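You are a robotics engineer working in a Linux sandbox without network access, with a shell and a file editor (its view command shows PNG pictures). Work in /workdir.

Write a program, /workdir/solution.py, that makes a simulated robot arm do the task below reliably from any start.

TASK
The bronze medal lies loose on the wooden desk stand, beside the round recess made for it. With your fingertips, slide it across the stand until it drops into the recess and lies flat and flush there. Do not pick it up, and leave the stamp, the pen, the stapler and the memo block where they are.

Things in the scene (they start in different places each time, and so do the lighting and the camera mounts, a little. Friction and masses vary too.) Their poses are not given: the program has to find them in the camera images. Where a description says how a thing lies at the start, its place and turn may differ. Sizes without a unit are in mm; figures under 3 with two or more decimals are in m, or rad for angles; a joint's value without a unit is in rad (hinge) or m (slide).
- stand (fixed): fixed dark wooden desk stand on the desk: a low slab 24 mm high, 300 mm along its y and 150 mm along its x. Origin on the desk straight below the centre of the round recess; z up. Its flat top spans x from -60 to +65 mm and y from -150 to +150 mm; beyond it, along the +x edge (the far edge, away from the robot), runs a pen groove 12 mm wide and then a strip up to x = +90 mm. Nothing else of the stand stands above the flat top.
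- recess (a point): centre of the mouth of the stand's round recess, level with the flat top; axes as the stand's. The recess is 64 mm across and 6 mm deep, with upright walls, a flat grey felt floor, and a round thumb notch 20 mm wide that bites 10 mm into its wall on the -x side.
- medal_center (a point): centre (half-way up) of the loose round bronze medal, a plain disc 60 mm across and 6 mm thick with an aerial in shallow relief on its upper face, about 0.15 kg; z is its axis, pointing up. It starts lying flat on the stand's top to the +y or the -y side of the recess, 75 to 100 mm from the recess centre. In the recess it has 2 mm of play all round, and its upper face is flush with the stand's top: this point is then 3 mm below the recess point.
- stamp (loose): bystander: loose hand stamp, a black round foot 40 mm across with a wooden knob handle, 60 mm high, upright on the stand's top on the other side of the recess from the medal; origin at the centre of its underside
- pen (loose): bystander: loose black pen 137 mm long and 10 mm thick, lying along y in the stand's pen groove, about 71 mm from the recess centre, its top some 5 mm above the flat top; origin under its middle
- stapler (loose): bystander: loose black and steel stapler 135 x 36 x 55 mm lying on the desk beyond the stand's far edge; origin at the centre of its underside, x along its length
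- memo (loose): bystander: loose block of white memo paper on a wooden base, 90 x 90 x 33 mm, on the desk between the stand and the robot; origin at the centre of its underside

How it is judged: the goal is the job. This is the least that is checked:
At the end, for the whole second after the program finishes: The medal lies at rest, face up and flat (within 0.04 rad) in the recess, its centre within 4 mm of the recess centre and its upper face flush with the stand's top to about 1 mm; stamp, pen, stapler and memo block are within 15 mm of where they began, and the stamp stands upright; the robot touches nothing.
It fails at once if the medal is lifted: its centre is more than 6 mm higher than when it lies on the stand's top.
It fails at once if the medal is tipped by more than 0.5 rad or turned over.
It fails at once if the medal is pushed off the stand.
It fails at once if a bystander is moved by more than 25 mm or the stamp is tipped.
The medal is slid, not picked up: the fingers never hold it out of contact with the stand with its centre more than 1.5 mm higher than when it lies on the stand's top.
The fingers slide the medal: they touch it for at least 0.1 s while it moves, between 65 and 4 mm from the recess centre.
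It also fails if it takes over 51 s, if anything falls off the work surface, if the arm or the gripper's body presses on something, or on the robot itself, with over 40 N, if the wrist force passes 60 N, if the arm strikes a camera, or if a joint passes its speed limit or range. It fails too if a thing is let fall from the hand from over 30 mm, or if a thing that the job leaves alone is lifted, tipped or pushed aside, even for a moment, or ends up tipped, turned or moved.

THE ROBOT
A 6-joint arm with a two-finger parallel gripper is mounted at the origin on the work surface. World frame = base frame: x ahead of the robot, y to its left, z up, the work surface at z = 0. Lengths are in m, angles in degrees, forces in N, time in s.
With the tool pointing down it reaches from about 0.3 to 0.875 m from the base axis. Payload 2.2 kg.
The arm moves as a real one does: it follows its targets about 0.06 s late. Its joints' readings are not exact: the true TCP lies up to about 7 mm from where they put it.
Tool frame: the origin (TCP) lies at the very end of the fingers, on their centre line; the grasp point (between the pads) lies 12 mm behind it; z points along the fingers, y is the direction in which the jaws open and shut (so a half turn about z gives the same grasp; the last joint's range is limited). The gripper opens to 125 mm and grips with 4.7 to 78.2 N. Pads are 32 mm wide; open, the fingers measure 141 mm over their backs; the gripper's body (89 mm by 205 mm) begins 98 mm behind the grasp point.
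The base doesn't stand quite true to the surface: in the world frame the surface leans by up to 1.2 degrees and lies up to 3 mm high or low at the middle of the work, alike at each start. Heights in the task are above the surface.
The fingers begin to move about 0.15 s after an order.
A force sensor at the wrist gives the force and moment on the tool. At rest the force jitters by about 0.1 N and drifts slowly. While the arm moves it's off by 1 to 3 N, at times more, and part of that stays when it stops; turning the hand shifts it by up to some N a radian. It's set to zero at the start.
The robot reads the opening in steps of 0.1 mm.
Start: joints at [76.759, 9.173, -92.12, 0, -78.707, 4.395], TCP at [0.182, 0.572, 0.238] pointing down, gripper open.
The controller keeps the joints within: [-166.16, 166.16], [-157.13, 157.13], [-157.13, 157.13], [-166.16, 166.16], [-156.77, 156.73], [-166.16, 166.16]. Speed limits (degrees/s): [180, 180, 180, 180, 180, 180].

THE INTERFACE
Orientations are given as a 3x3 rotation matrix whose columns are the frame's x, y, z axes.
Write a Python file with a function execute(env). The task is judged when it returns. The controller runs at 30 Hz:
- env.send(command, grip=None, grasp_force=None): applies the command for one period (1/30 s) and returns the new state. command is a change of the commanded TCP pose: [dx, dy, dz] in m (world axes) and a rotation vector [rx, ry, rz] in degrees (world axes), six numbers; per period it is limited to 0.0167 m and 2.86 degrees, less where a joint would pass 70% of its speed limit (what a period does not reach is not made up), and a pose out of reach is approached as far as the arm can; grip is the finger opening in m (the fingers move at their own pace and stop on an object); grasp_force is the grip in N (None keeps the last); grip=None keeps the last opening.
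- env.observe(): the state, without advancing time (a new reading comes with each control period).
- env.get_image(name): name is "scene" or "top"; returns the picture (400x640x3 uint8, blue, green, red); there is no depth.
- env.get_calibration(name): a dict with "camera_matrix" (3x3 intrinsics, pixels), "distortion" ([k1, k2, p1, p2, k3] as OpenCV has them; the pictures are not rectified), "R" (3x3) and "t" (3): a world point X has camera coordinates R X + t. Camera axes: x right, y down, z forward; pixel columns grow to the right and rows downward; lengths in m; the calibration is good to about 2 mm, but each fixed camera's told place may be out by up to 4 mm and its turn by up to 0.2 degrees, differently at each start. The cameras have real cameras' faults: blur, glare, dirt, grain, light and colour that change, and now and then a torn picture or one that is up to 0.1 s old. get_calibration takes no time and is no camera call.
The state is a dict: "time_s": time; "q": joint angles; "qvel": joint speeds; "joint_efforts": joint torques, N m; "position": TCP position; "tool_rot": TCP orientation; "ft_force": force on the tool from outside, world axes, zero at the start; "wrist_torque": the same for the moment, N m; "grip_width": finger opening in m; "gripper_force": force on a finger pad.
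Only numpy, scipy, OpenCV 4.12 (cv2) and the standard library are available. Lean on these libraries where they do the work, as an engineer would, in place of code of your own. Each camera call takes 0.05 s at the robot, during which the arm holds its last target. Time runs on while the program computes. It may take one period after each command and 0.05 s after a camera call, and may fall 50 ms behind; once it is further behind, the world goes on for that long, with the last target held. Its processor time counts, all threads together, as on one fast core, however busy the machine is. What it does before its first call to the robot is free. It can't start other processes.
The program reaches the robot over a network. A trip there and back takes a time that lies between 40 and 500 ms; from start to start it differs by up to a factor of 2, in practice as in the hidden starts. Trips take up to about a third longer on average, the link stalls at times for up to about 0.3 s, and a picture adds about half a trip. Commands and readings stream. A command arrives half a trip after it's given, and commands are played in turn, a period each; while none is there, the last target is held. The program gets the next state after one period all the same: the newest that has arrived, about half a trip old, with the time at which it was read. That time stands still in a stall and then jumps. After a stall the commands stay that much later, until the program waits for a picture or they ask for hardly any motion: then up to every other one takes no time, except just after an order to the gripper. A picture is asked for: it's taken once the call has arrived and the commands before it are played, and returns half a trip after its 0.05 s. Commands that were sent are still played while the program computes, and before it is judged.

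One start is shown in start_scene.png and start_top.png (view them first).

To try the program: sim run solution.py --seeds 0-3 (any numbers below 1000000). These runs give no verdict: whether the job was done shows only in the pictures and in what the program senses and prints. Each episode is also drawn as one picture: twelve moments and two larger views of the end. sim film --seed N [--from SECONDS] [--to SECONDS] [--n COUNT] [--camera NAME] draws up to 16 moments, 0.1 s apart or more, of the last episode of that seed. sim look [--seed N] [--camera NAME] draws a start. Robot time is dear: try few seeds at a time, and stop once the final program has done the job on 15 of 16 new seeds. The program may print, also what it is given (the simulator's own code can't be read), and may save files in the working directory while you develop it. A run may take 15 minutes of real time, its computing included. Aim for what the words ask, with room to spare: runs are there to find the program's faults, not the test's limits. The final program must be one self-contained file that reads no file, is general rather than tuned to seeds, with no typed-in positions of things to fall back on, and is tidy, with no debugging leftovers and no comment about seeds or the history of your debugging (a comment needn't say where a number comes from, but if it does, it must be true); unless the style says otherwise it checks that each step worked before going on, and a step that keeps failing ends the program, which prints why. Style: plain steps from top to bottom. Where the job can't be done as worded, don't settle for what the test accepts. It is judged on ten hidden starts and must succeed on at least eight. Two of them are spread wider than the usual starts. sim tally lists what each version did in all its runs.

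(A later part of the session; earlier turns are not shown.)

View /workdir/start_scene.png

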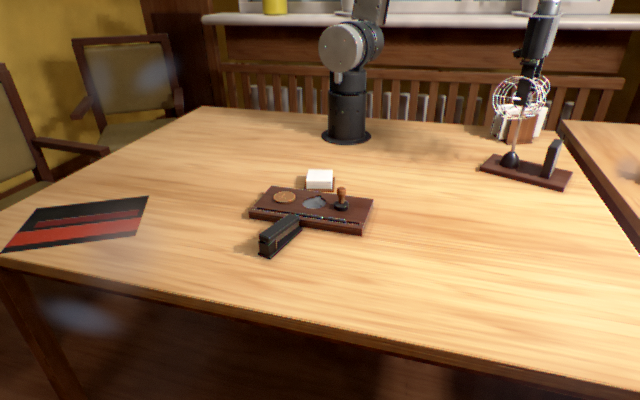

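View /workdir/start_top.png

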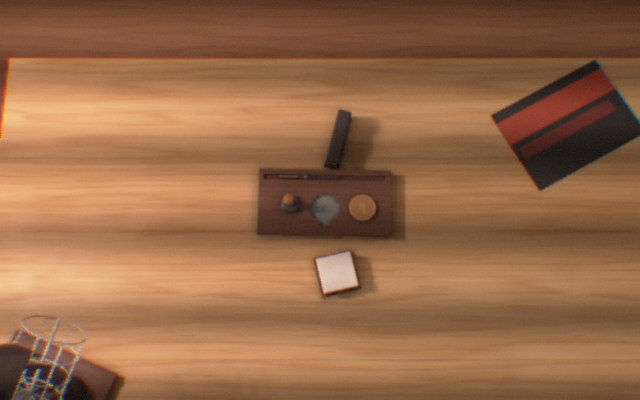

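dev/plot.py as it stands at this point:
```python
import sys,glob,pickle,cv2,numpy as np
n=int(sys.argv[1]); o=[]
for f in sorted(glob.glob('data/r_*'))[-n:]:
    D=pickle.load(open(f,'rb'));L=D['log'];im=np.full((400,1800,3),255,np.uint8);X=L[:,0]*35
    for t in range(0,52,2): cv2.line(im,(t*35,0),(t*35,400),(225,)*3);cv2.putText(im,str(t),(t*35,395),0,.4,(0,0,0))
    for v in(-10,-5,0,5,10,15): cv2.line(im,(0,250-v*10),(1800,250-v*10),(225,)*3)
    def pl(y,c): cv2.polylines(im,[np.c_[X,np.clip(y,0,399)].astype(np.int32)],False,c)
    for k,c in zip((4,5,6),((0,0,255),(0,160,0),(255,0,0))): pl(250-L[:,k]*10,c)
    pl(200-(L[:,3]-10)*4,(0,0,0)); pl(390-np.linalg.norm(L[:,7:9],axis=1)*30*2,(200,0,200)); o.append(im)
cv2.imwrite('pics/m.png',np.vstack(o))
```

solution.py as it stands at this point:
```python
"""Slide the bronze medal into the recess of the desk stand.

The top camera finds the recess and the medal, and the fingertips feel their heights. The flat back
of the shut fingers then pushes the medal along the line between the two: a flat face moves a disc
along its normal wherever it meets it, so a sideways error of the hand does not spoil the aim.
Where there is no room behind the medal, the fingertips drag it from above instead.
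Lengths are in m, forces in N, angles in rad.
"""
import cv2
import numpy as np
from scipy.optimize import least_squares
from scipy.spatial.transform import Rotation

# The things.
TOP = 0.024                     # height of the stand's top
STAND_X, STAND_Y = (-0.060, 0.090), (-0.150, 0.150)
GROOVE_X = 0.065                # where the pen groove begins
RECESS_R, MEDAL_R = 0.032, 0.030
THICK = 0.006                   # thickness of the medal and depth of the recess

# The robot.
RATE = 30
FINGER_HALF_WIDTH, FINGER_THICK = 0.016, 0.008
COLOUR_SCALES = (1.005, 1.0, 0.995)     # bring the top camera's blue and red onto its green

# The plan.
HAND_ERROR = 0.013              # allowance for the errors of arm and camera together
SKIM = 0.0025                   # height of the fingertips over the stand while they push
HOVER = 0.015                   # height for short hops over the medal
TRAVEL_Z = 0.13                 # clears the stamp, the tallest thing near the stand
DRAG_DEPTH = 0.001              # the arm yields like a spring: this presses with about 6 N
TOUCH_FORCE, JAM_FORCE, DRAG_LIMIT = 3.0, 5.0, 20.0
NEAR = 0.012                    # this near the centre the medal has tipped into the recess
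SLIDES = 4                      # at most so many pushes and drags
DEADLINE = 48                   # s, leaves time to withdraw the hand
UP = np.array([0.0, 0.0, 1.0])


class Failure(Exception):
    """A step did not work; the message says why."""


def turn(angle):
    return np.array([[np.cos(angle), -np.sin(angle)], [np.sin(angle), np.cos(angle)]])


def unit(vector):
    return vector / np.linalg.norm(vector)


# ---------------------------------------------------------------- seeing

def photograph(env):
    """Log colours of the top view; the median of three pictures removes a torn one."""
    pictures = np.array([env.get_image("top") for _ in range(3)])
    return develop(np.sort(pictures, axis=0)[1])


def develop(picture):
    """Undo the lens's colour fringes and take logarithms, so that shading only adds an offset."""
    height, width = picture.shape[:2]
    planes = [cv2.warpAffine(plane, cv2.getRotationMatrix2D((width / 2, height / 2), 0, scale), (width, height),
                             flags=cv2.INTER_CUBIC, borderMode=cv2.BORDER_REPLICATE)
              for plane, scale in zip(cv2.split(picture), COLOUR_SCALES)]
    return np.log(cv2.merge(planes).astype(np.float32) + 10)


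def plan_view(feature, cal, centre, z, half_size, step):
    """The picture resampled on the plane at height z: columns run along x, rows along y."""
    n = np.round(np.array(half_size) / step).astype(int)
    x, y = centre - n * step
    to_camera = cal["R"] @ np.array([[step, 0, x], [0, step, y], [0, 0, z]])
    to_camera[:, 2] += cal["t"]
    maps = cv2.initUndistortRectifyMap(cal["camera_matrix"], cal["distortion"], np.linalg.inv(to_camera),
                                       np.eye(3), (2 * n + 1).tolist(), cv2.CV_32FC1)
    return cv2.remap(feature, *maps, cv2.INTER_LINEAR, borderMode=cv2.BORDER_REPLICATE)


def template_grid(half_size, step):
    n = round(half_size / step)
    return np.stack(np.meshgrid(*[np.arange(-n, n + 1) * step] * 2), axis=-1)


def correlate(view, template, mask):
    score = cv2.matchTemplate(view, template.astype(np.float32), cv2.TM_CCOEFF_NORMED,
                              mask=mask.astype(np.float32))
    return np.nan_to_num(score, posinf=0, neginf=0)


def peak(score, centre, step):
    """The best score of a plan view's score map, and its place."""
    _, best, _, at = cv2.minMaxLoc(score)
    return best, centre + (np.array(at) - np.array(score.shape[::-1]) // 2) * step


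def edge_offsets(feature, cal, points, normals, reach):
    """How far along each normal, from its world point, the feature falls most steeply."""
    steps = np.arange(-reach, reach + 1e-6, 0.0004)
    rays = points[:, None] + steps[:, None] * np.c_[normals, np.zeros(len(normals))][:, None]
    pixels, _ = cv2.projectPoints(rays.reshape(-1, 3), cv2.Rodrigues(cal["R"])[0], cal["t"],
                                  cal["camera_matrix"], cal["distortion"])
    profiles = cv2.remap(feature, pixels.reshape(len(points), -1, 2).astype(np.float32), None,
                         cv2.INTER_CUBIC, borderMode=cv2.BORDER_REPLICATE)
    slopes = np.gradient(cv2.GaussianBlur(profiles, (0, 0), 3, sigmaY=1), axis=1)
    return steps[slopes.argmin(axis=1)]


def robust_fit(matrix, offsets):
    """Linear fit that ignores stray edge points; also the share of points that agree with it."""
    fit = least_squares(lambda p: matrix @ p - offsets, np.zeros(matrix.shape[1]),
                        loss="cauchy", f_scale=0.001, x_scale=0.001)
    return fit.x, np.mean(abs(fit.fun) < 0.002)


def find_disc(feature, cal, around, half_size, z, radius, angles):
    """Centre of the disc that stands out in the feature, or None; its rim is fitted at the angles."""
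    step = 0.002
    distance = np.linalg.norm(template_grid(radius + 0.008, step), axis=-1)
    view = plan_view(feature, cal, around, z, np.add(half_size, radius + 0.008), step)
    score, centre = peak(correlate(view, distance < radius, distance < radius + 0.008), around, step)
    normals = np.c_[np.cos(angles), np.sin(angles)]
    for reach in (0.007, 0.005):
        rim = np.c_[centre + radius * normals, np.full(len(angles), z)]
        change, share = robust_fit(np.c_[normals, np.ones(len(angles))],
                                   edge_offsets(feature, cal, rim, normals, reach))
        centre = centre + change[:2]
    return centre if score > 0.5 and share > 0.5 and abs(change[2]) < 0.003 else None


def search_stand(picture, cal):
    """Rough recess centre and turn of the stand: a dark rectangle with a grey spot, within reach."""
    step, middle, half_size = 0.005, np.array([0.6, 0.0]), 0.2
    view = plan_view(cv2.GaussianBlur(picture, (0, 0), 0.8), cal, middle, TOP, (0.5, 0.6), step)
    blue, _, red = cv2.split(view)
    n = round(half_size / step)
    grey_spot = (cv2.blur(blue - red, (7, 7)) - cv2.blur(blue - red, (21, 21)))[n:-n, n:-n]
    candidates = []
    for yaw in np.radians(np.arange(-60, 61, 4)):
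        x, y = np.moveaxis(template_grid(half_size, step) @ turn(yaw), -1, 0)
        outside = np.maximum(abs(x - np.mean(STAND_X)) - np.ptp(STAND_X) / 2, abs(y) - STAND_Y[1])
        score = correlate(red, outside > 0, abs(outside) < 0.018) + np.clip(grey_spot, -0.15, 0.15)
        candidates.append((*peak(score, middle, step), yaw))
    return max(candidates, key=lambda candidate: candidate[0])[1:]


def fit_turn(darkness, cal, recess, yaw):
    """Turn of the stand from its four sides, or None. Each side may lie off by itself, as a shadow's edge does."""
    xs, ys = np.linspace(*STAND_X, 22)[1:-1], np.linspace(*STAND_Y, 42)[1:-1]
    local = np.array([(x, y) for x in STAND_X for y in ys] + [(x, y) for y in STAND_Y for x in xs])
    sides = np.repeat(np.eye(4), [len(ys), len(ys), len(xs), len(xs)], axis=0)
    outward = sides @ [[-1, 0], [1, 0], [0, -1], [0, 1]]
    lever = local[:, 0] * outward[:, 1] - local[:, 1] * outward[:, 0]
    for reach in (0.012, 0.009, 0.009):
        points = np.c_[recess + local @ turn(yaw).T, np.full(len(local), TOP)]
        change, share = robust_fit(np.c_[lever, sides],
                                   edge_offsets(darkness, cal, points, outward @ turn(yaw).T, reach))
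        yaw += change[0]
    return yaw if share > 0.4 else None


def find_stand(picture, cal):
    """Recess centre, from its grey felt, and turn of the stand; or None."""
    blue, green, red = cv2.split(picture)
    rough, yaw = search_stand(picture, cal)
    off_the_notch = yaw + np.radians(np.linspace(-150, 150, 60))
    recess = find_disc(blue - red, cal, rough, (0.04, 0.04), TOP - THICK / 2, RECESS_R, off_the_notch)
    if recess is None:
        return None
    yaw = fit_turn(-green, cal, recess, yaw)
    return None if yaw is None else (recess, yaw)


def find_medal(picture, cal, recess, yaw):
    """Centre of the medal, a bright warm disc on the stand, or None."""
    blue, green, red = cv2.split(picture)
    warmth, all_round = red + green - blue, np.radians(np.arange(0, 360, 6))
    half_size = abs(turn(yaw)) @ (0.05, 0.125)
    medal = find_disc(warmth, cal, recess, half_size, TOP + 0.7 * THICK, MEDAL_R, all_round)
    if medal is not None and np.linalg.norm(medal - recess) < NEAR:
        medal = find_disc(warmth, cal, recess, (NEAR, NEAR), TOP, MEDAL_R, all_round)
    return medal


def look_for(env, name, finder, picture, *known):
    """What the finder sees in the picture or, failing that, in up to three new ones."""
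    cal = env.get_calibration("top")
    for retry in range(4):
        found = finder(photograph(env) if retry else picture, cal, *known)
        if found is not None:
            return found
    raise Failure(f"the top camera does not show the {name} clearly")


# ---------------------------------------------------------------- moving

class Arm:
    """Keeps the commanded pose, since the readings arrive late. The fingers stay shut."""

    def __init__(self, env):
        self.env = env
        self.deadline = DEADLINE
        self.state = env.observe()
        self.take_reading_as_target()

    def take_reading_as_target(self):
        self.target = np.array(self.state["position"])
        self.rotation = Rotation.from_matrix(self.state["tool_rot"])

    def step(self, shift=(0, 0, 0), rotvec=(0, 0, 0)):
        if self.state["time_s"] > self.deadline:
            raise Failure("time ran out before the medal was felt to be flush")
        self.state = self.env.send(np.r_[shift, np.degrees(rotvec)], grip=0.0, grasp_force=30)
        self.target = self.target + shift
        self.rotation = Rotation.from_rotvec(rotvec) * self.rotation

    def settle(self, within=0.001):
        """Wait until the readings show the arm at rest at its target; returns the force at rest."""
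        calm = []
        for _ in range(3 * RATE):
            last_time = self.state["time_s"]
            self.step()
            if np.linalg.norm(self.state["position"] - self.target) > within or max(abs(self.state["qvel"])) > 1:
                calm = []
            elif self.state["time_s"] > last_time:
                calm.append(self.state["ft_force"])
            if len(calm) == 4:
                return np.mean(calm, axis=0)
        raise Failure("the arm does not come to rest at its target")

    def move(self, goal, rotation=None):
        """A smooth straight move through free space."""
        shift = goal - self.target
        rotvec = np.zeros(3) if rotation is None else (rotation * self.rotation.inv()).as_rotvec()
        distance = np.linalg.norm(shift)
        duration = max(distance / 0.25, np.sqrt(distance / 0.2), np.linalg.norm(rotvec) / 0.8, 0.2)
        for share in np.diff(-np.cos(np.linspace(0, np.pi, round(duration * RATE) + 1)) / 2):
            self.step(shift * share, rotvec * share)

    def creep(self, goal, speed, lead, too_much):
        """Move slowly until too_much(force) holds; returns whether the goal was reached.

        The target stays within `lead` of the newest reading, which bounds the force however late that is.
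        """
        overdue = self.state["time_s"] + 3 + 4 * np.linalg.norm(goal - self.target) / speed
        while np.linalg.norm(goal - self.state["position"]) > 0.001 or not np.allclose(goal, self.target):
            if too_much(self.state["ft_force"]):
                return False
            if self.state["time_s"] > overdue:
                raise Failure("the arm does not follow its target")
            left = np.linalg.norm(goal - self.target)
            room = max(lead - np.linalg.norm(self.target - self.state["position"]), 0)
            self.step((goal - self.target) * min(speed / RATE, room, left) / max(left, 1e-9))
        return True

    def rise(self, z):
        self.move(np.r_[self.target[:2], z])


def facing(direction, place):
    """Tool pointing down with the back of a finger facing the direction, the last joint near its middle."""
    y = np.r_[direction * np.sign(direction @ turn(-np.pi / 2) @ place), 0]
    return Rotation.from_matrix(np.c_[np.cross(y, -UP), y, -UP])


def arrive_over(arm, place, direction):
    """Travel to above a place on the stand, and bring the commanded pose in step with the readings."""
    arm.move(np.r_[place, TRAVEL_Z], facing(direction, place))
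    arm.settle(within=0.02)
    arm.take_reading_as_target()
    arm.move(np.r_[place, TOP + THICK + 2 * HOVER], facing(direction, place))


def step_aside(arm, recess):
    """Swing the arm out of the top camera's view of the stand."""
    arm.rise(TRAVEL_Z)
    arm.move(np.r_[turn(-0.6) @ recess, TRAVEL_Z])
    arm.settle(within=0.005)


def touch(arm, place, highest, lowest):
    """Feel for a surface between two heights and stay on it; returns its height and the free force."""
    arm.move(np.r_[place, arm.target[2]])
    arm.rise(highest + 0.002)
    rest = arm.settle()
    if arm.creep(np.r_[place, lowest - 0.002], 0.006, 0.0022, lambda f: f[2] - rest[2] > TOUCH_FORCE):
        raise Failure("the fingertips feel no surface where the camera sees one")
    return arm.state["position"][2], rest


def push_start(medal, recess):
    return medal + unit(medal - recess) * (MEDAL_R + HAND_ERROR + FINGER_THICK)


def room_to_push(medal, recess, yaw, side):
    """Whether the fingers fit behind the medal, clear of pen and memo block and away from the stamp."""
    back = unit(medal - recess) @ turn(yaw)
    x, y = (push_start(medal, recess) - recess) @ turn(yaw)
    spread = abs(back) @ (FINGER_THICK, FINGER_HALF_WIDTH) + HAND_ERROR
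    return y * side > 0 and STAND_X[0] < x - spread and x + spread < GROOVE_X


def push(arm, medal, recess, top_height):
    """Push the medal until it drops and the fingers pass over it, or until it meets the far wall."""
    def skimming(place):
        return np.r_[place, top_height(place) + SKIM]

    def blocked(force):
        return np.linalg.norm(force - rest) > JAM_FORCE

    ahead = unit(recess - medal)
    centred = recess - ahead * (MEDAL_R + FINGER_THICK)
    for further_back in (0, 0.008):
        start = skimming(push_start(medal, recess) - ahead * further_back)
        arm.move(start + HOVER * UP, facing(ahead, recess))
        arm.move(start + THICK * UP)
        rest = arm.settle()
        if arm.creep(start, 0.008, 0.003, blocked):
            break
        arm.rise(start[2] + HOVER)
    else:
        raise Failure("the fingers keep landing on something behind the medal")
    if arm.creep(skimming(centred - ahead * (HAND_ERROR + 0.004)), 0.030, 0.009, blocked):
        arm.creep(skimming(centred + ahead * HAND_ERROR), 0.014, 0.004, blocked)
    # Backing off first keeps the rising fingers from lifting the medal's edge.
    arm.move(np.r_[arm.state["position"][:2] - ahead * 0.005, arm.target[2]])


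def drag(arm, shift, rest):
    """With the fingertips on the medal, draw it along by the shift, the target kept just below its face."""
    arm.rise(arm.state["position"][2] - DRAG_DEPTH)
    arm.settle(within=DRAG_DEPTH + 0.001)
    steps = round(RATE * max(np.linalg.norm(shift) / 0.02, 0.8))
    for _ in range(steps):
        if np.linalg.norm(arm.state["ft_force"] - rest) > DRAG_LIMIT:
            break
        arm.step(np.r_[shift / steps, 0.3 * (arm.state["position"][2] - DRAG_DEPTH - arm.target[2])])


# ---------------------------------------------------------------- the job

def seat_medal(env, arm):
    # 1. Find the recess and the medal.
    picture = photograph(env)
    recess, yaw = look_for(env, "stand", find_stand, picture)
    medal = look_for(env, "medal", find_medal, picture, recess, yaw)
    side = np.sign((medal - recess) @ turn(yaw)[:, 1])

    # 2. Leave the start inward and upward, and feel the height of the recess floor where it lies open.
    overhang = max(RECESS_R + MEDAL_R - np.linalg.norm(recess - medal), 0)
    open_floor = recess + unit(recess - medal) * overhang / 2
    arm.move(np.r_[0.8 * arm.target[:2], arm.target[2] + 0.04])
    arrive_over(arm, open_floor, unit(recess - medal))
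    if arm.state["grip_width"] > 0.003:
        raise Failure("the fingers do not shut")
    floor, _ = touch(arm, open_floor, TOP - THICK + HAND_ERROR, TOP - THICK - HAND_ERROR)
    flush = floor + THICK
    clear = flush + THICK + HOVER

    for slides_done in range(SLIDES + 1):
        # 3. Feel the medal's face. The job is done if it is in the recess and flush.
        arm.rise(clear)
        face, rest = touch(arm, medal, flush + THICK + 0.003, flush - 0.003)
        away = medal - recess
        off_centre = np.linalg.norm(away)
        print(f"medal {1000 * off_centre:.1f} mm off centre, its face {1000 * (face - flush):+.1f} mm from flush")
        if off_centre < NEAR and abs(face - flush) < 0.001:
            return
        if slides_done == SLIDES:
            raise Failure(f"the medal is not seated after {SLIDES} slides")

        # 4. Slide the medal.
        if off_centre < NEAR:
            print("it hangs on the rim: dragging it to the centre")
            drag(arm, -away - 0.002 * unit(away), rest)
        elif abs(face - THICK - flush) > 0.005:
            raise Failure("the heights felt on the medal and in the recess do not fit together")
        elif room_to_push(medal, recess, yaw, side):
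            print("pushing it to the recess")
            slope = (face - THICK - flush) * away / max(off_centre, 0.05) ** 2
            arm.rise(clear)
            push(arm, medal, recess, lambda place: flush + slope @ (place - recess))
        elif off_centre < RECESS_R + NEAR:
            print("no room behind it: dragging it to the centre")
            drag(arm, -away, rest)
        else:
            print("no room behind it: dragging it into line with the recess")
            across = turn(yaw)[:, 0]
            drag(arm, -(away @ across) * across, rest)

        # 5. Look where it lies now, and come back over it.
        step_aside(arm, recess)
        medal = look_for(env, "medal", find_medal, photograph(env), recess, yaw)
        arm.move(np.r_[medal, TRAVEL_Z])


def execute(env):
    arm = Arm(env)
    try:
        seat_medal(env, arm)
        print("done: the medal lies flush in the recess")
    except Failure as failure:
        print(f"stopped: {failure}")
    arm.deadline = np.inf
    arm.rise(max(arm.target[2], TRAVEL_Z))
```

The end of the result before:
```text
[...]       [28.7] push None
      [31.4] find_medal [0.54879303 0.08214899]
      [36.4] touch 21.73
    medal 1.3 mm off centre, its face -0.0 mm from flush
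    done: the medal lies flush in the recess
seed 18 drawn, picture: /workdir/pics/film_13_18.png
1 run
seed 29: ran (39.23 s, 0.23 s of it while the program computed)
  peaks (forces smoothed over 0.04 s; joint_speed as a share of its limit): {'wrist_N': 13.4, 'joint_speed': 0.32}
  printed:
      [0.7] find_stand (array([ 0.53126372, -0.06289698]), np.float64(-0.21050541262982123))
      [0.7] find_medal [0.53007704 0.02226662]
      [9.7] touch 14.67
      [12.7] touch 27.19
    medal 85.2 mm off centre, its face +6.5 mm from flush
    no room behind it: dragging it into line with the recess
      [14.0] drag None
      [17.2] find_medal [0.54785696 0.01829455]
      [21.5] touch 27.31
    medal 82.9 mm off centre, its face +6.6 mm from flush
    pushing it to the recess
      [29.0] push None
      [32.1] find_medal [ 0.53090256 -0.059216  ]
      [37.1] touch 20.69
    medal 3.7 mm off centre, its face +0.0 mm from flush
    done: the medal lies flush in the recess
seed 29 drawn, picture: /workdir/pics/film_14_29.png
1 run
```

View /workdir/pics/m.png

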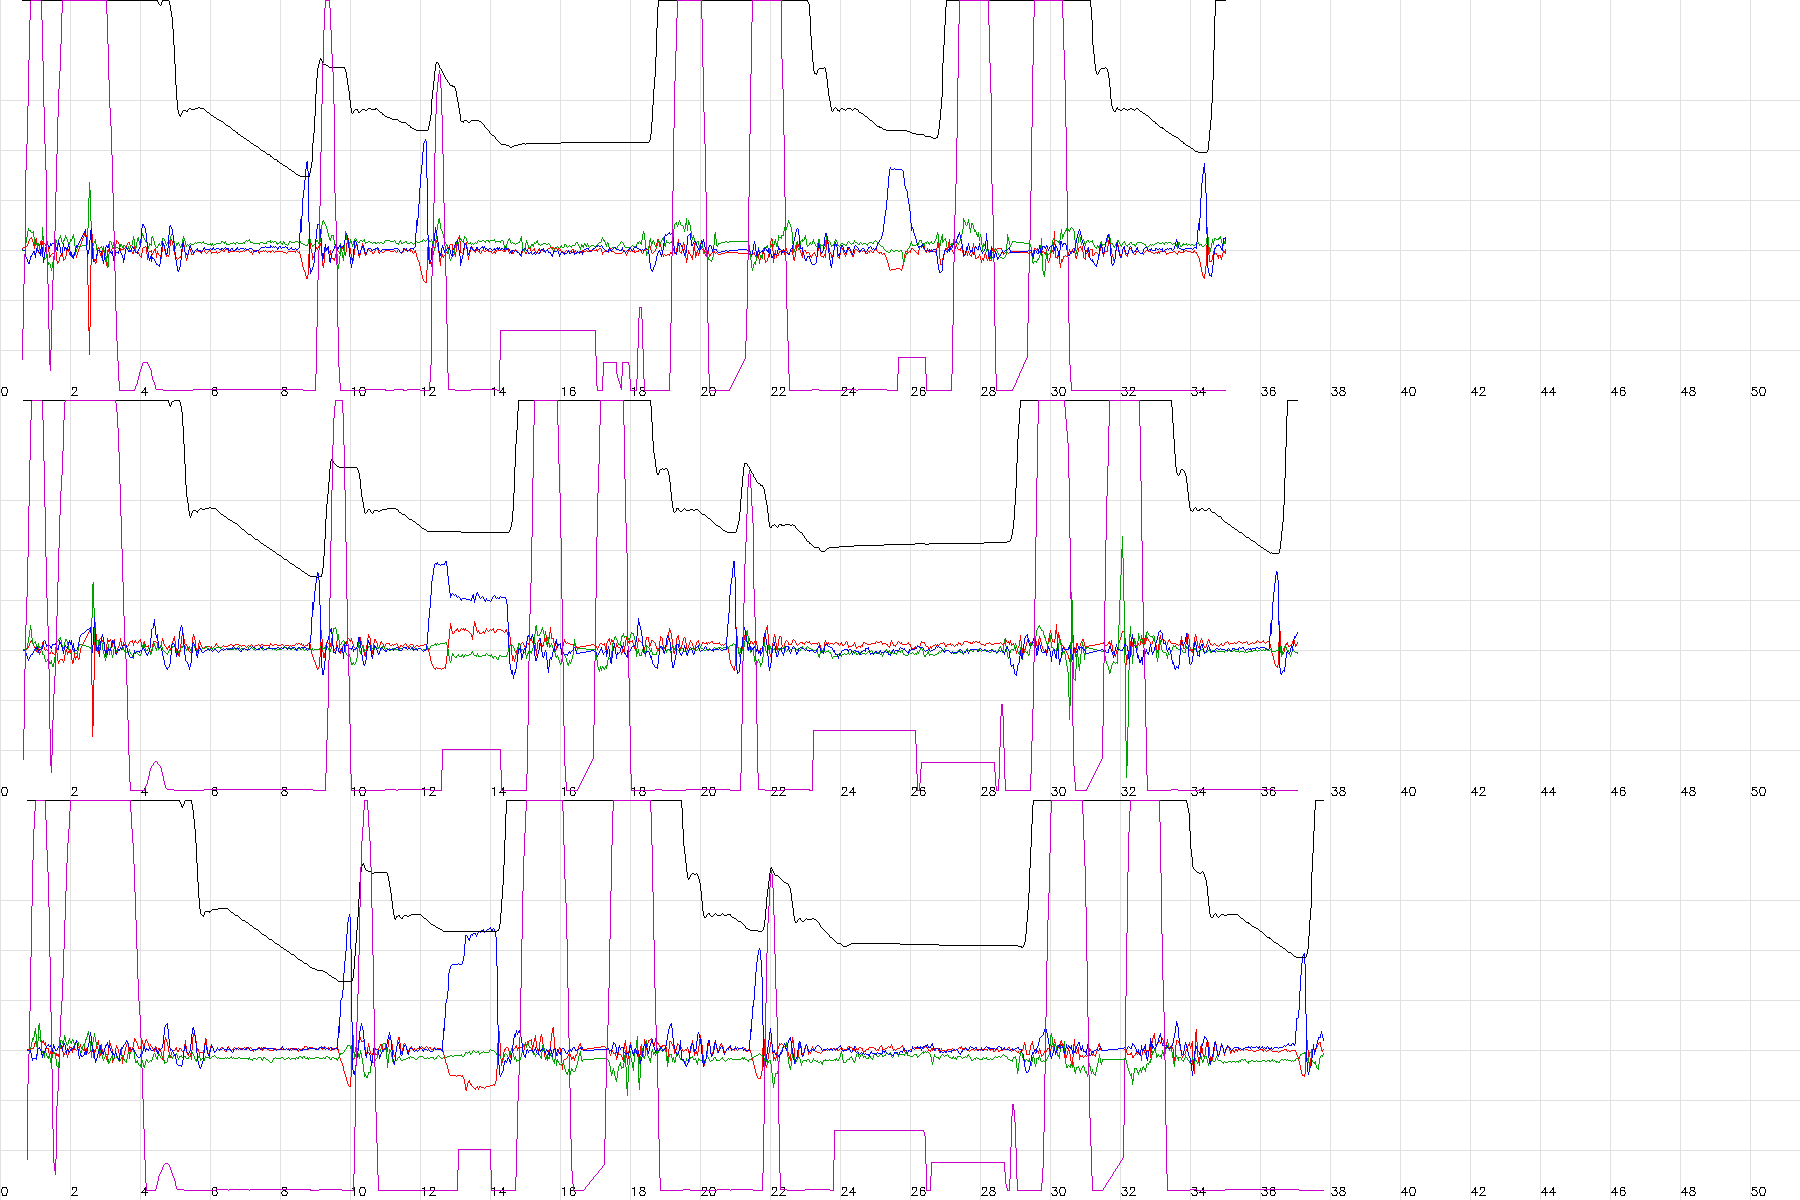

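```bash
cd /workdir; sed -i 's/this presses with about 6 N/this presses with 5 to 12 N/' solution.py; python3 - <<'E'
import pickle,glob,numpy as np
np.set_printoptions(suppress=True,precision=2,linewidth=200)
for f in sorted(glob.glob('data/r_*'))[-3:-1]:
    L=pickle.load(open(f,'rb'))['log']; k=np.where(np.linalg.norm(L[:,4:6],axis=1)>8)[0]
    for i in k[np.r_[True,np.diff(k)>10]]: print(L[i-8:i+3,:7],'\n')
E
sed -n '185,400p' solution.py; python3 -m pyflakes solution.py
```

```text
[[  2.2  236.32 382.08 242.11  -0.37   0.35   0.38]
 [  2.2  236.32 382.08 242.11  -0.37   0.35   0.38]
 [  2.2  236.32 382.08 242.11  -0.37   0.35   0.38]
 [  2.2  236.32 382.08 242.11  -0.37   0.35   0.38]
 [  2.2  236.32 382.08 242.11  -0.37   0.35   0.38]
 [  2.45 267.17 356.4  230.83   1.87   0.45   2.02]
 [  2.48 266.82 356.77 230.54   1.3    0.39   0.64]
 [  2.51 265.87 356.82 229.97  -1.14   0.69  -0.67]
 [  2.55 267.18 356.76 229.29 -10.41   6.71   0.22]
 [  2.58 275.57 352.6  228.28  -5.01   5.21   1.73]
 [  2.62 286.94 344.44 225.51   2.06   0.65   2.17]] 

[[  2.3  241.35 370.24 244.57   0.13   0.59   1.42]
 [  2.3  241.35 370.24 244.57   0.13   0.59   1.42]
 [  2.3  241.35 370.24 244.57   0.13   0.59   1.42]
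 [  2.3  241.35 370.24 244.57   0.13   0.59   1.42]
 [  2.3  241.35 370.24 244.57   0.13   0.59   1.42]
 [  2.3  241.35 370.24 244.57   0.13   0.59   1.42]
 [  2.58 277.19 337.56 232.77   2.05   0.25   2.25]
 [  2.6  277.05 337.87 232.59   1.72  -0.04   1.29]
 [  2.64 276.63 338.06 231.42  -8.69   6.4   -0.21]
 [  2.67 282.49 334.4  230.37  -6.69   6.76   1.27]
 [  2.7  290.63 328.38 229.08   0.64   1.64   3.2 ]] 

[[  31.82  504.41 -213.31  131.09   -0.25   -1.2    -0.71]
 [  31.86  505.51 -205.34  131.03   -0.61   -1.35    0.09]
 [  31.89  506.88 -196.63  131.09   -0.17   -1.26    0.57]
 [  31.93  508.4  -187.16  131.2     0.11   -1.33    0.08]
 [  31.93  508.4  -187.16  131.2     0.11   -1.33    0.08]
 [  31.93  508.4  -187.16  131.2     0.11   -1.33    0.08]
 [  31.93  508.4  -187.16  131.2     0.11   -1.33    0.08]
 [  31.93  508.4  -187.16  131.2     0.11   -1.33    0.08]
 [  32.08  515.41 -142.31  131.64    1.85   11.32   -0.05]
 [  32.12  515.79 -143.09  131.91    1.96    2.8     0.47]
 [  32.16  515.27 -146.33  131.8     0.5    -5.32    0.68]] 

    """What the finder sees in the picture or, failing that, in up to three new ones."""
    cal = env.get_calibration("top")
    for retry in range(4):
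        found = finder(photograph(env) if retry else picture, cal, *known)
        if found is not None:
            return found
    raise Failure(f"the top camera does not show the {name} clearly")


# ---------------------------------------------------------------- moving

class Arm:
    """Keeps the commanded pose, since the readings arrive late. The fingers stay shut."""

    def __init__(self, env):
        self.env = env
        self.deadline = DEADLINE
        self.state = env.observe()
        self.take_reading_as_target()

    def take_reading_as_target(self):
        self.target = np.array(self.state["position"])
        self.rotation = Rotation.from_matrix(self.state["tool_rot"])

    def step(self, shift=(0, 0, 0), rotvec=(0, 0, 0)):
        if self.state["time_s"] > self.deadline:
            raise Failure("time ran out before the medal was felt to be flush")
        self.state = self.env.send(np.r_[shift, np.degrees(rotvec)], grip=0.0, grasp_force=30)
        self.target = self.target + shift
        self.rotation = Rotation.from_rotvec(rotvec) * self.rotation

    def settle(self, within=0.001):
        """Wait until the readings show the arm at rest at its target; returns the force at rest."""
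        calm = []
        for _ in range(3 * RATE):
            last_time = self.state["time_s"]
            self.step()
            if np.linalg.norm(self.state["position"] - self.target) > within or max(abs(self.state["qvel"])) > 1:
                calm = []
            elif self.state["time_s"] > last_time:
                calm.append(self.state["ft_force"])
            if len(calm) == 4:
                return np.mean(calm, axis=0)
        raise Failure("the arm does not come to rest at its target")

    def move(self, goal, rotation=None):
        """A smooth straight move through free space."""
        shift = goal - self.target
        rotvec = np.zeros(3) if rotation is None else (rotation * self.rotation.inv()).as_rotvec()
        distance = np.linalg.norm(shift)
        duration = max(distance / 0.25, np.sqrt(distance / 0.2), np.linalg.norm(rotvec) / 0.8, 0.2)
        for share in np.diff(-np.cos(np.linspace(0, np.pi, round(duration * RATE) + 1)) / 2):
            self.step(shift * share, rotvec * share)

    def creep(self, goal, speed, lead, too_much):
        """Move slowly until too_much(force) holds; returns whether the goal was reached.

        The target stays within `lead` of the newest reading, which bounds the force however late that is.
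        """
        overdue = self.state["time_s"] + 3 + 4 * np.linalg.norm(goal - self.target) / speed
        while np.linalg.norm(goal - self.state["position"]) > 0.001 or not np.allclose(goal, self.target):
            if too_much(self.state["ft_force"]):
                return False
            if self.state["time_s"] > overdue:
                raise Failure("the arm does not follow its target")
            left = np.linalg.norm(goal - self.target)
            room = max(lead - np.linalg.norm(self.target - self.state["position"]), 0)
            self.step((goal - self.target) * min(speed / RATE, room, left) / max(left, 1e-9))
        return True

    def rise(self, z):
        self.move(np.r_[self.target[:2], z])


def facing(direction, place):
    """Tool pointing down with the back of a finger facing the direction, the last joint near its middle."""
    y = np.r_[direction * np.sign(direction @ turn(-np.pi / 2) @ place), 0]
    return Rotation.from_matrix(np.c_[np.cross(y, -UP), y, -UP])


def arrive_over(arm, place, direction):
    """Travel to above a place on the stand, and bring the commanded pose in step with the readings."""
    arm.move(np.r_[place, TRAVEL_Z], facing(direction, place))
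    arm.settle(within=0.02)
    arm.take_reading_as_target()
    arm.move(np.r_[place, TOP + THICK + 2 * HOVER], facing(direction, place))


def step_aside(arm, recess):
    """Swing the arm out of the top camera's view of the stand."""
    arm.rise(TRAVEL_Z)
    arm.move(np.r_[turn(-0.6) @ recess, TRAVEL_Z])
    arm.settle(within=0.005)


def touch(arm, place, highest, lowest):
    """Feel for a surface between two heights and stay on it; returns its height and the free force."""
    arm.move(np.r_[place, arm.target[2]])
    arm.rise(highest + 0.002)
    rest = arm.settle()
    if arm.creep(np.r_[place, lowest - 0.002], 0.006, 0.0022, lambda f: f[2] - rest[2] > TOUCH_FORCE):
        raise Failure("the fingertips feel no surface where the camera sees one")
    return arm.state["position"][2], rest


def push_start(medal, recess):
    return medal + unit(medal - recess) * (MEDAL_R + HAND_ERROR + FINGER_THICK)


def room_to_push(medal, recess, yaw, side):
    """Whether the fingers fit behind the medal, clear of pen and memo block and away from the stamp."""
    back = unit(medal - recess) @ turn(yaw)
    x, y = (push_start(medal, recess) - recess) @ turn(yaw)
    spread = abs(back) @ (FINGER_THICK, FINGER_HALF_WIDTH) + HAND_ERROR
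    return y * side > 0 and STAND_X[0] < x - spread and x + spread < GROOVE_X


def push(arm, medal, recess, top_height):
    """Push the medal until it drops and the fingers pass over it, or until it meets the far wall."""
    def skimming(place):
        return np.r_[place, top_height(place) + SKIM]

    def blocked(force):
        return np.linalg.norm(force - rest) > JAM_FORCE

    ahead = unit(recess - medal)
    centred = recess - ahead * (MEDAL_R + FINGER_THICK)
    for further_back in (0, 0.008):
        start = skimming(push_start(medal, recess) - ahead * further_back)
        arm.move(start + HOVER * UP, facing(ahead, recess))
        arm.move(start + THICK * UP)
        rest = arm.settle()
        if arm.creep(start, 0.008, 0.003, blocked):
            break
        arm.rise(start[2] + HOVER)
    else:
        raise Failure("the fingers keep landing on something behind the medal")
    if arm.creep(skimming(centred - ahead * (HAND_ERROR + 0.004)), 0.030, 0.009, blocked):
        arm.creep(skimming(centred + ahead * HAND_ERROR), 0.014, 0.004, blocked)
    # Backing off first keeps the rising fingers from lifting the medal's edge.
    arm.move(np.r_[arm.state["position"][:2] - ahead * 0.005, arm.target[2]])


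def drag(arm, shift, rest):
    """With the fingertips on the medal, draw it along by the shift, the target kept just below its face."""
    arm.rise(arm.state["position"][2] - DRAG_DEPTH)
    arm.settle(within=DRAG_DEPTH + 0.001)
    steps = round(RATE * max(np.linalg.norm(shift) / 0.02, 0.8))
    for _ in range(steps):
        if np.linalg.norm(arm.state["ft_force"] - rest) > DRAG_LIMIT:
            break
        arm.step(np.r_[shift / steps, 0.3 * (arm.state["position"][2] - DRAG_DEPTH - arm.target[2])])


# ---------------------------------------------------------------- the job

def seat_medal(env, arm):
    # 1. Find the recess and the medal.
    picture = photograph(env)
    recess, yaw = look_for(env, "stand", find_stand, picture)
    medal = look_for(env, "medal", find_medal, picture, recess, yaw)
    side = np.sign((medal - recess) @ turn(yaw)[:, 1])

    # 2. Leave the start inward and upward, and feel the height of the recess floor where it lies open.
    overhang = max(RECESS_R + MEDAL_R - np.linalg.norm(recess - medal), 0)
    open_floor = recess + unit(recess - medal) * overhang / 2
    arm.move(np.r_[0.8 * arm.target[:2], arm.target[2] + 0.04])
    arrive_over(arm, open_floor, unit(recess - medal))
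    if arm.state["grip_width"] > 0.003:
        raise Failure("the fingers do not shut")
    floor, _ = touch(arm, open_floor, TOP - THICK + HAND_ERROR, TOP - THICK - HAND_ERROR)
    flush = floor + THICK
    clear = flush + THICK + HOVER

    for slides_done in range(SLIDES + 1):
        # 3. Feel the medal's face. The job is done if it is in the recess and flush.
        arm.rise(clear)
        face, rest = touch(arm, medal, flush + THICK + 0.003, flush - 0.003)
        away = medal - recess
        off_centre = np.linalg.norm(away)
        print(f"medal {1000 * off_centre:.1f} mm off centre, its face {1000 * (face - flush):+.1f} mm from flush")
        if off_centre < NEAR and abs(face - flush) < 0.001:
            return
        if slides_done == SLIDES:
            raise Failure(f"the medal is not seated after {SLIDES} slides")

        # 4. Slide the medal.
        if off_centre < NEAR:
            print("it hangs on the rim: dragging it to the centre")
            drag(arm, -away - 0.002 * unit(away), rest)
        elif abs(face - THICK - flush) > 0.005:
            raise Failure("the heights felt on the medal and in the recess do not fit together")
        elif room_to_push(medal, recess, yaw, side):
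            print("pushing it to the recess")
            slope = (face - THICK - flush) * away / max(off_centre, 0.05) ** 2
            arm.rise(clear)
            push(arm, medal, recess, lambda place: flush + slope @ (place - recess))
        elif off_centre < RECESS_R + NEAR:
            print("no room behind it: dragging it to the centre")
            drag(arm, -away, rest)
        else:
            print("no room behind it: dragging it into line with the recess")
            across = turn(yaw)[:, 0]
            drag(arm, -(away @ across) * across, rest)

        # 5. Look where it lies now, and come back over it.
        step_aside(arm, recess)
        medal = look_for(env, "medal", find_medal, photograph(env), recess, yaw)
        arm.move(np.r_[medal, TRAVEL_Z])


def execute(env):
    arm = Arm(env)
    try:
        seat_medal(env, arm)
        print("done: the medal lies flush in the recess")
```

```bash
cd /workdir; sed -i 's/arm\.rise(/arm.to_height(/g; s/def rise(/def to_height(/' solution.py; sim run solution.py --seeds 1000-1003; sim run solution.py --seeds 1004-1007
```

```text
seed 1000: ran (31.3 s, 0.27 s of it while the program computed)
  peaks (forces smoothed over 0.04 s; joint_speed as a share of its limit): {'wrist_N': 10.89, 'joint_speed': 0.27}
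  printed:
    medal 105.5 mm off centre, its face +6.6 mm from flush
    pushing it to the recess
    medal 2.0 mm off centre, its face -0.0 mm from flush
    done: the medal lies flush in the recess
seed 1001: ran (30.18 s, 0.22 s of it while the program computed)
  peaks (forces smoothed over 0.04 s; joint_speed as a share of its limit): {'wrist_N': 9.29, 'joint_speed': 0.34}
  printed:
    medal 59.7 mm off centre, its face +6.1 mm from flush
    pushing it to the recess
    medal 2.9 mm off centre, its face -0.0 mm from flush
    done: the medal lies flush in the recess
seed 1002: ran (31.12 s, 0.27 s of it while the program computed)
  peaks (forces smoothed over 0.04 s; joint_speed as a share of its limit): {'wrist_N': 9.75, 'joint_speed': 0.35}
  printed:
    medal 102.3 mm off centre, its face +5.0 mm from flush
    pushing it to the recess
    medal 1.5 mm off centre, its face -0.0 mm from flush
    done: the medal lies flush in the recess
seed 1003: ran (28.81 s, 0.2 s of it while the program computed)
  peaks (forces smoothed over 0.04 s; joint_speed as a share of its limit): {'wrist_N': 12.46, 'joint_speed': 0.31}
  printed:
    medal 77.0 mm off centre, its face +6.3 mm from flush
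    pushing it to the recess
    medal 1.9 mm off centre, its face -0.0 mm from flush
    done: the medal lies flush in the recess
seed 1000 drawn, picture: /workdir/pics/film_18_1000.png
seed 1001 drawn, picture: /workdir/pics/film_18_1001.png
seed 1002 drawn, picture: /workdir/pics/film_18_1002.png
seed 1003 drawn, picture: /workdir/pics/film_18_1003.png
4 run
seed 1004: ran (31.64 s, 0.23 s of it while the program computed)
  peaks (forces smoothed over 0.04 s; joint_speed as a share of its limit): {'wrist_N': 13.26, 'joint_speed': 0.36}
  printed:
    medal 103.9 mm off centre, its face +5.0 mm from flush
    pushing it to the recess
    medal 1.1 mm off centre, its face -0.0 mm from flush
    done: the medal lies flush in the recess
seed 1005: ran (29.93 s, 0.23 s of it while the program computed)
  peaks (forces smoothed over 0.04 s; joint_speed as a share of its limit): {'wrist_N': 12.06, 'joint_speed': 0.27}
  printed:
    medal 97.6 mm off centre, its face +6.2 mm from flush
    pushing it to the recess
    medal 0.6 mm off centre, its face -0.0 mm from flush
    done: the medal lies flush in the recess
seed 1006: ran (28.94 s, 0.21 s of it while the program computed)
  peaks (forces smoothed over 0.04 s; joint_speed as a share of its limit): {'wrist_N': 14.26, 'joint_speed': 0.34}
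  printed:
    medal 66.6 mm off centre, its face +6.5 mm from flush
    pushing it to the recess
    medal 2.6 mm off centre, its face +0.0 mm from flush
    done: the medal lies flush in the recess
seed 1007: ran (40.34 s, 0.23 s of it while the program computed)
  peaks (forces smoothed over 0.04 s; joint_speed as a share of its limit): {'wrist_N': 11.03, 'joint_speed': 0.3}
  printed:
    medal 96.9 mm off centre, its face +5.4 mm from flush
    no room behind it: dragging it into line with the recess
    medal 90.0 mm off centre, its face +5.2 mm from flush
    pushing it to the recess
    medal 1.8 mm off centre, its face -0.1 mm from flush
    done: the medal lies flush in the recess
seed 1004 drawn, picture: /workdir/pics/film_22_1004.png
seed 1005 drawn, picture: /workdir/pics/film_22_1005.png
seed 1006 drawn, picture: /workdir/pics/film_22_1006.png
seed 1007 drawn, picture: /workdir/pics/film_22_1007.png
4 run
```

```bash
cd /workdir; sim run solution.py --seeds 1008-1011 | grep -v drawn; sim run solution.py --seeds 1012-1015 | grep -v drawn; sim film --seed 1007 --from 0 --to 34 --n 2 --camera top; python3 -c "
import cv2,glob;print([ (f,cv2.imread(f).shape) for f in glob.glob('pics/*1007*')])"; sim tally solution.py
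```

```text
seed 1008: ran (30.64 s, 0.21 s of it while the program computed)
  peaks (forces smoothed over 0.04 s; joint_speed as a share of its limit): {'wrist_N': 13.44, 'joint_speed': 0.31}
  printed:
    medal 99.7 mm off centre, its face +5.6 mm from flush
    pushing it to the recess
    medal 1.4 mm off centre, its face -0.0 mm from flush
    done: the medal lies flush in the recess
seed 1009: ran (30.89 s, 0.21 s of it while the program computed)
  peaks (forces smoothed over 0.04 s; joint_speed as a share of its limit): {'wrist_N': 9.7, 'joint_speed': 0.31}
  printed:
    medal 98.2 mm off centre, its face +5.2 mm from flush
    pushing it to the recess
    medal 1.4 mm off centre, its face -0.1 mm from flush
    done: the medal lies flush in the recess
seed 1010: ran (29.96 s, 0.24 s of it while the program computed)
  peaks (forces smoothed over 0.04 s; joint_speed as a share of its limit): {'wrist_N': 7.96, 'joint_speed': 0.28}
  printed:
    medal 82.3 mm off centre, its face +6.2 mm from flush
    pushing it to the recess
    medal 2.8 mm off centre, its face -0.0 mm from flush
    done: the medal lies flush in the recess
seed 1011: ran (31.27 s, 0.25 s of it while the program computed)
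  peaks (forces smoothed over 0.04 s; joint_speed as a share of its limit): {'wrist_N': 10.65, 'joint_speed': 0.28}
  printed:
    medal 90.4 mm off centre, its face +5.6 mm from flush
    pushing it to the recess
    medal 0.2 mm off centre, its face -0.0 mm from flush
    done: the medal lies flush in the recess
4 run
seed 1012: ran (31.84 s, 0.19 s of it while the program computed)
  peaks (forces smoothed over 0.04 s; joint_speed as a share of its limit): {'wrist_N': 9.11, 'joint_speed': 0.28}
  printed:
    medal 90.0 mm off centre, its face +5.6 mm from flush
    pushing it to the recess
    medal 1.0 mm off centre, its face -0.0 mm from flush
    done: the medal lies flush in the recess
seed 1013: ran (33.07 s, 0.24 s of it while the program computed)
  peaks (forces smoothed over 0.04 s; joint_speed as a share of its limit): {'wrist_N': 8.2, 'joint_speed': 0.29}
  printed:
    medal 93.8 mm off centre, its face +6.7 mm from flush
    pushing it to the recess
    medal 2.7 mm off centre, its face -0.0 mm from flush
    done: the medal lies flush in the recess
seed 1014: ran (30.67 s, 0.26 s of it while the program computed)
  peaks (forces smoothed over 0.04 s; joint_speed as a share of its limit): {'wrist_N': 16.6, 'joint_speed': 0.33}
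  printed:
    medal 107.0 mm off centre, its face +5.4 mm from flush
    pushing it to the recess
    medal 0.4 mm off centre, its face -0.0 mm from flush
    done: the medal lies flush in the recess
seed 1015: ran (31.69 s, 0.2 s of it while the program computed)
  peaks (forces smoothed over 0.04 s; joint_speed as a share of its limit): {'wrist_N': 12.65, 'joint_speed': 0.31}
  printed:
    medal 78.9 mm off centre, its face +5.2 mm from flush
    pushing it to the recess
    medal 0.8 mm off centre, its face -0.0 mm from flush
    done: the medal lies flush in the recess
4 run
picture: /workdir/pics/part_0_1007.png
[('pics/part_0_1007.png', (450, 1200, 3)), ('pics/film_22_1007.png', (1125, 1200, 3))]
version 1, dev/grab.py: 2 runs, on seeds 0-1; peak wrist force 0 N, highest fall 0 mm, largest shift of a thing to be left alone 0 mm
version 2, dev/explore.py: 1 runs, on seeds 4; peak wrist force 8 N, highest fall 0 mm, largest shift of a thing to be left alone 0 mm
version 3, dev/logged.py: 3 runs, on seeds 0-2; peak wrist force 15 N, highest fall 0 mm, largest shift of a thing to be left alone 0 mm
version 4, dev/logged.py: 1 runs, on seeds 3; peak wrist force 9 N, highest fall 0 mm, largest shift of a thing to be left alone 0 mm
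version 5, dev/logged.py: 1 runs, on seeds 6; peak wrist force 9 N, highest fall 0 mm, largest shift of a thing to be left alone 0 mm
version 6, dev/logged.py: 1 runs, on seeds 34; peak wrist force 11 N, highest fall 0 mm, largest shift of a thing to be left alone 0 mm
version 7, dev/logged.py: 2 runs, on seeds 7-8; peak wrist force 11 N, highest fall 0 mm, largest shift of a thing to be left alone 0 mm
version 8, dev/logged.py: 1 runs, on seeds 8; peak wrist force 11 N, highest fall 0 mm, largest shift of a thing to be left alone 0 mm
version 9, dev/logged.py: 2 runs, on seeds 18,29; peak wrist force 13 N, highest fall 1 mm, largest shift of a thing to be left alone 0 mm
version 10, solution.py as it stands: 16 runs, on seeds 1000-1015; peak wrist force 17 N, highest fall 1 mm, largest shift of a thing to be left alone 0 mm
```

```bash
cd /workdir; python3 -c "
import cv2,glob,numpy as np
o=[cv2.resize(cv2.imread(glob.glob(f'pics/film_*_{s}.png')[0])[810:1000,760:1040],None,fx=1.7,fy=1.7,interpolation=cv2.INTER_CUBIC) for s in range(1000,1016)]
cv2.imwrite('pics/m.png',np.vstack([np.hstack(o[i:i+4]) for i in range(0,16,4)]))"; sed -n 1,45p solution.py
```

View /workdir/pics/m.png

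```text
"""Slide the bronze medal into the recess of the desk stand.

The top camera finds the recess and the medal, and the fingertips feel their heights. The flat back
of the shut fingers then pushes the medal along the line between the two: a flat face moves a disc
along its normal wherever it meets it, so a sideways error of the hand does not spoil the aim.
Where there is no room behind the medal, the fingertips drag it from above instead.
Lengths are in m, forces in N, angles in rad.
"""
import cv2
import numpy as np
from scipy.optimize import least_squares
from scipy.spatial.transform import Rotation

# The things.
TOP = 0.024                     # height of the stand's top
STAND_X, STAND_Y = (-0.060, 0.090), (-0.150, 0.150)
GROOVE_X = 0.065                # where the pen groove begins
RECESS_R, MEDAL_R = 0.032, 0.030
THICK = 0.006                   # thickness of the medal and depth of the recess

# The robot.
RATE = 30
FINGER_HALF_WIDTH, FINGER_THICK = 0.016, 0.008
COLOUR_SCALES = (1.005, 1.0, 0.995)     # bring the top camera's blue and red onto its green

# The plan.
HAND_ERROR = 0.013              # allowance for the errors of arm and camera together
SKIM = 0.0025                   # height of the fingertips over the stand while they push
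HOVER = 0.015                   # height for short hops over the medal
TRAVEL_Z = 0.13                 # clears the stamp, the tallest thing near the stand
DRAG_DEPTH = 0.001              # the arm yields like a spring: this presses with 5 to 12 N
TOUCH_FORCE, JAM_FORCE, DRAG_LIMIT = 3.0, 5.0, 20.0
NEAR = 0.012                    # this near the centre the medal has tipped into the recess
SLIDES = 4                      # at most so many pushes and drags
DEADLINE = 48                   # s, leaves time to withdraw the hand
UP = np.array([0.0, 0.0, 1.0])


class Failure(Exception):
    """A step did not work; the message says why."""


def turn(angle):
    return np.array([[np.cos(angle), -np.sin(angle)], [np.sin(angle), np.cos(angle)]])
```

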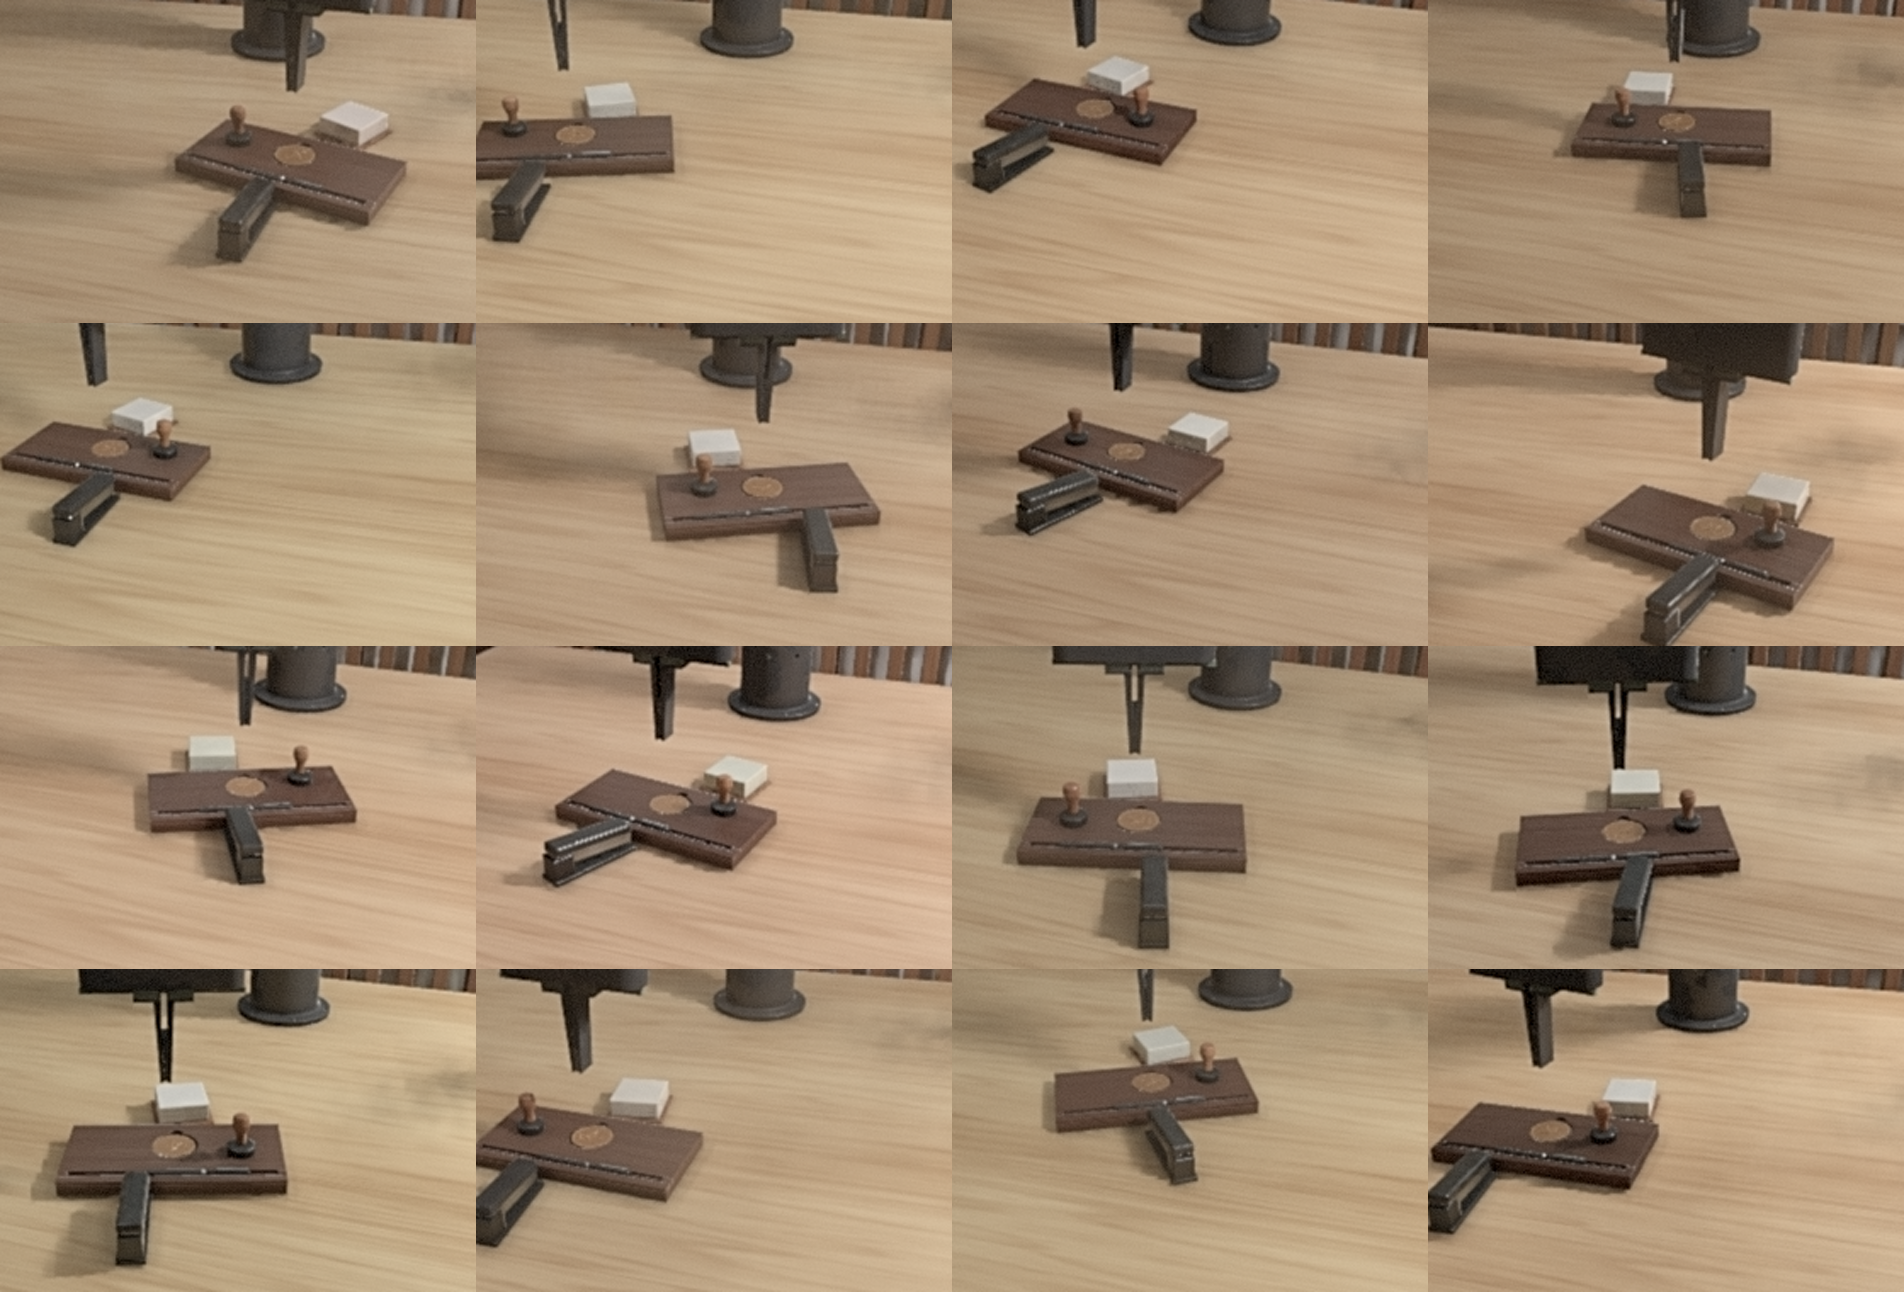

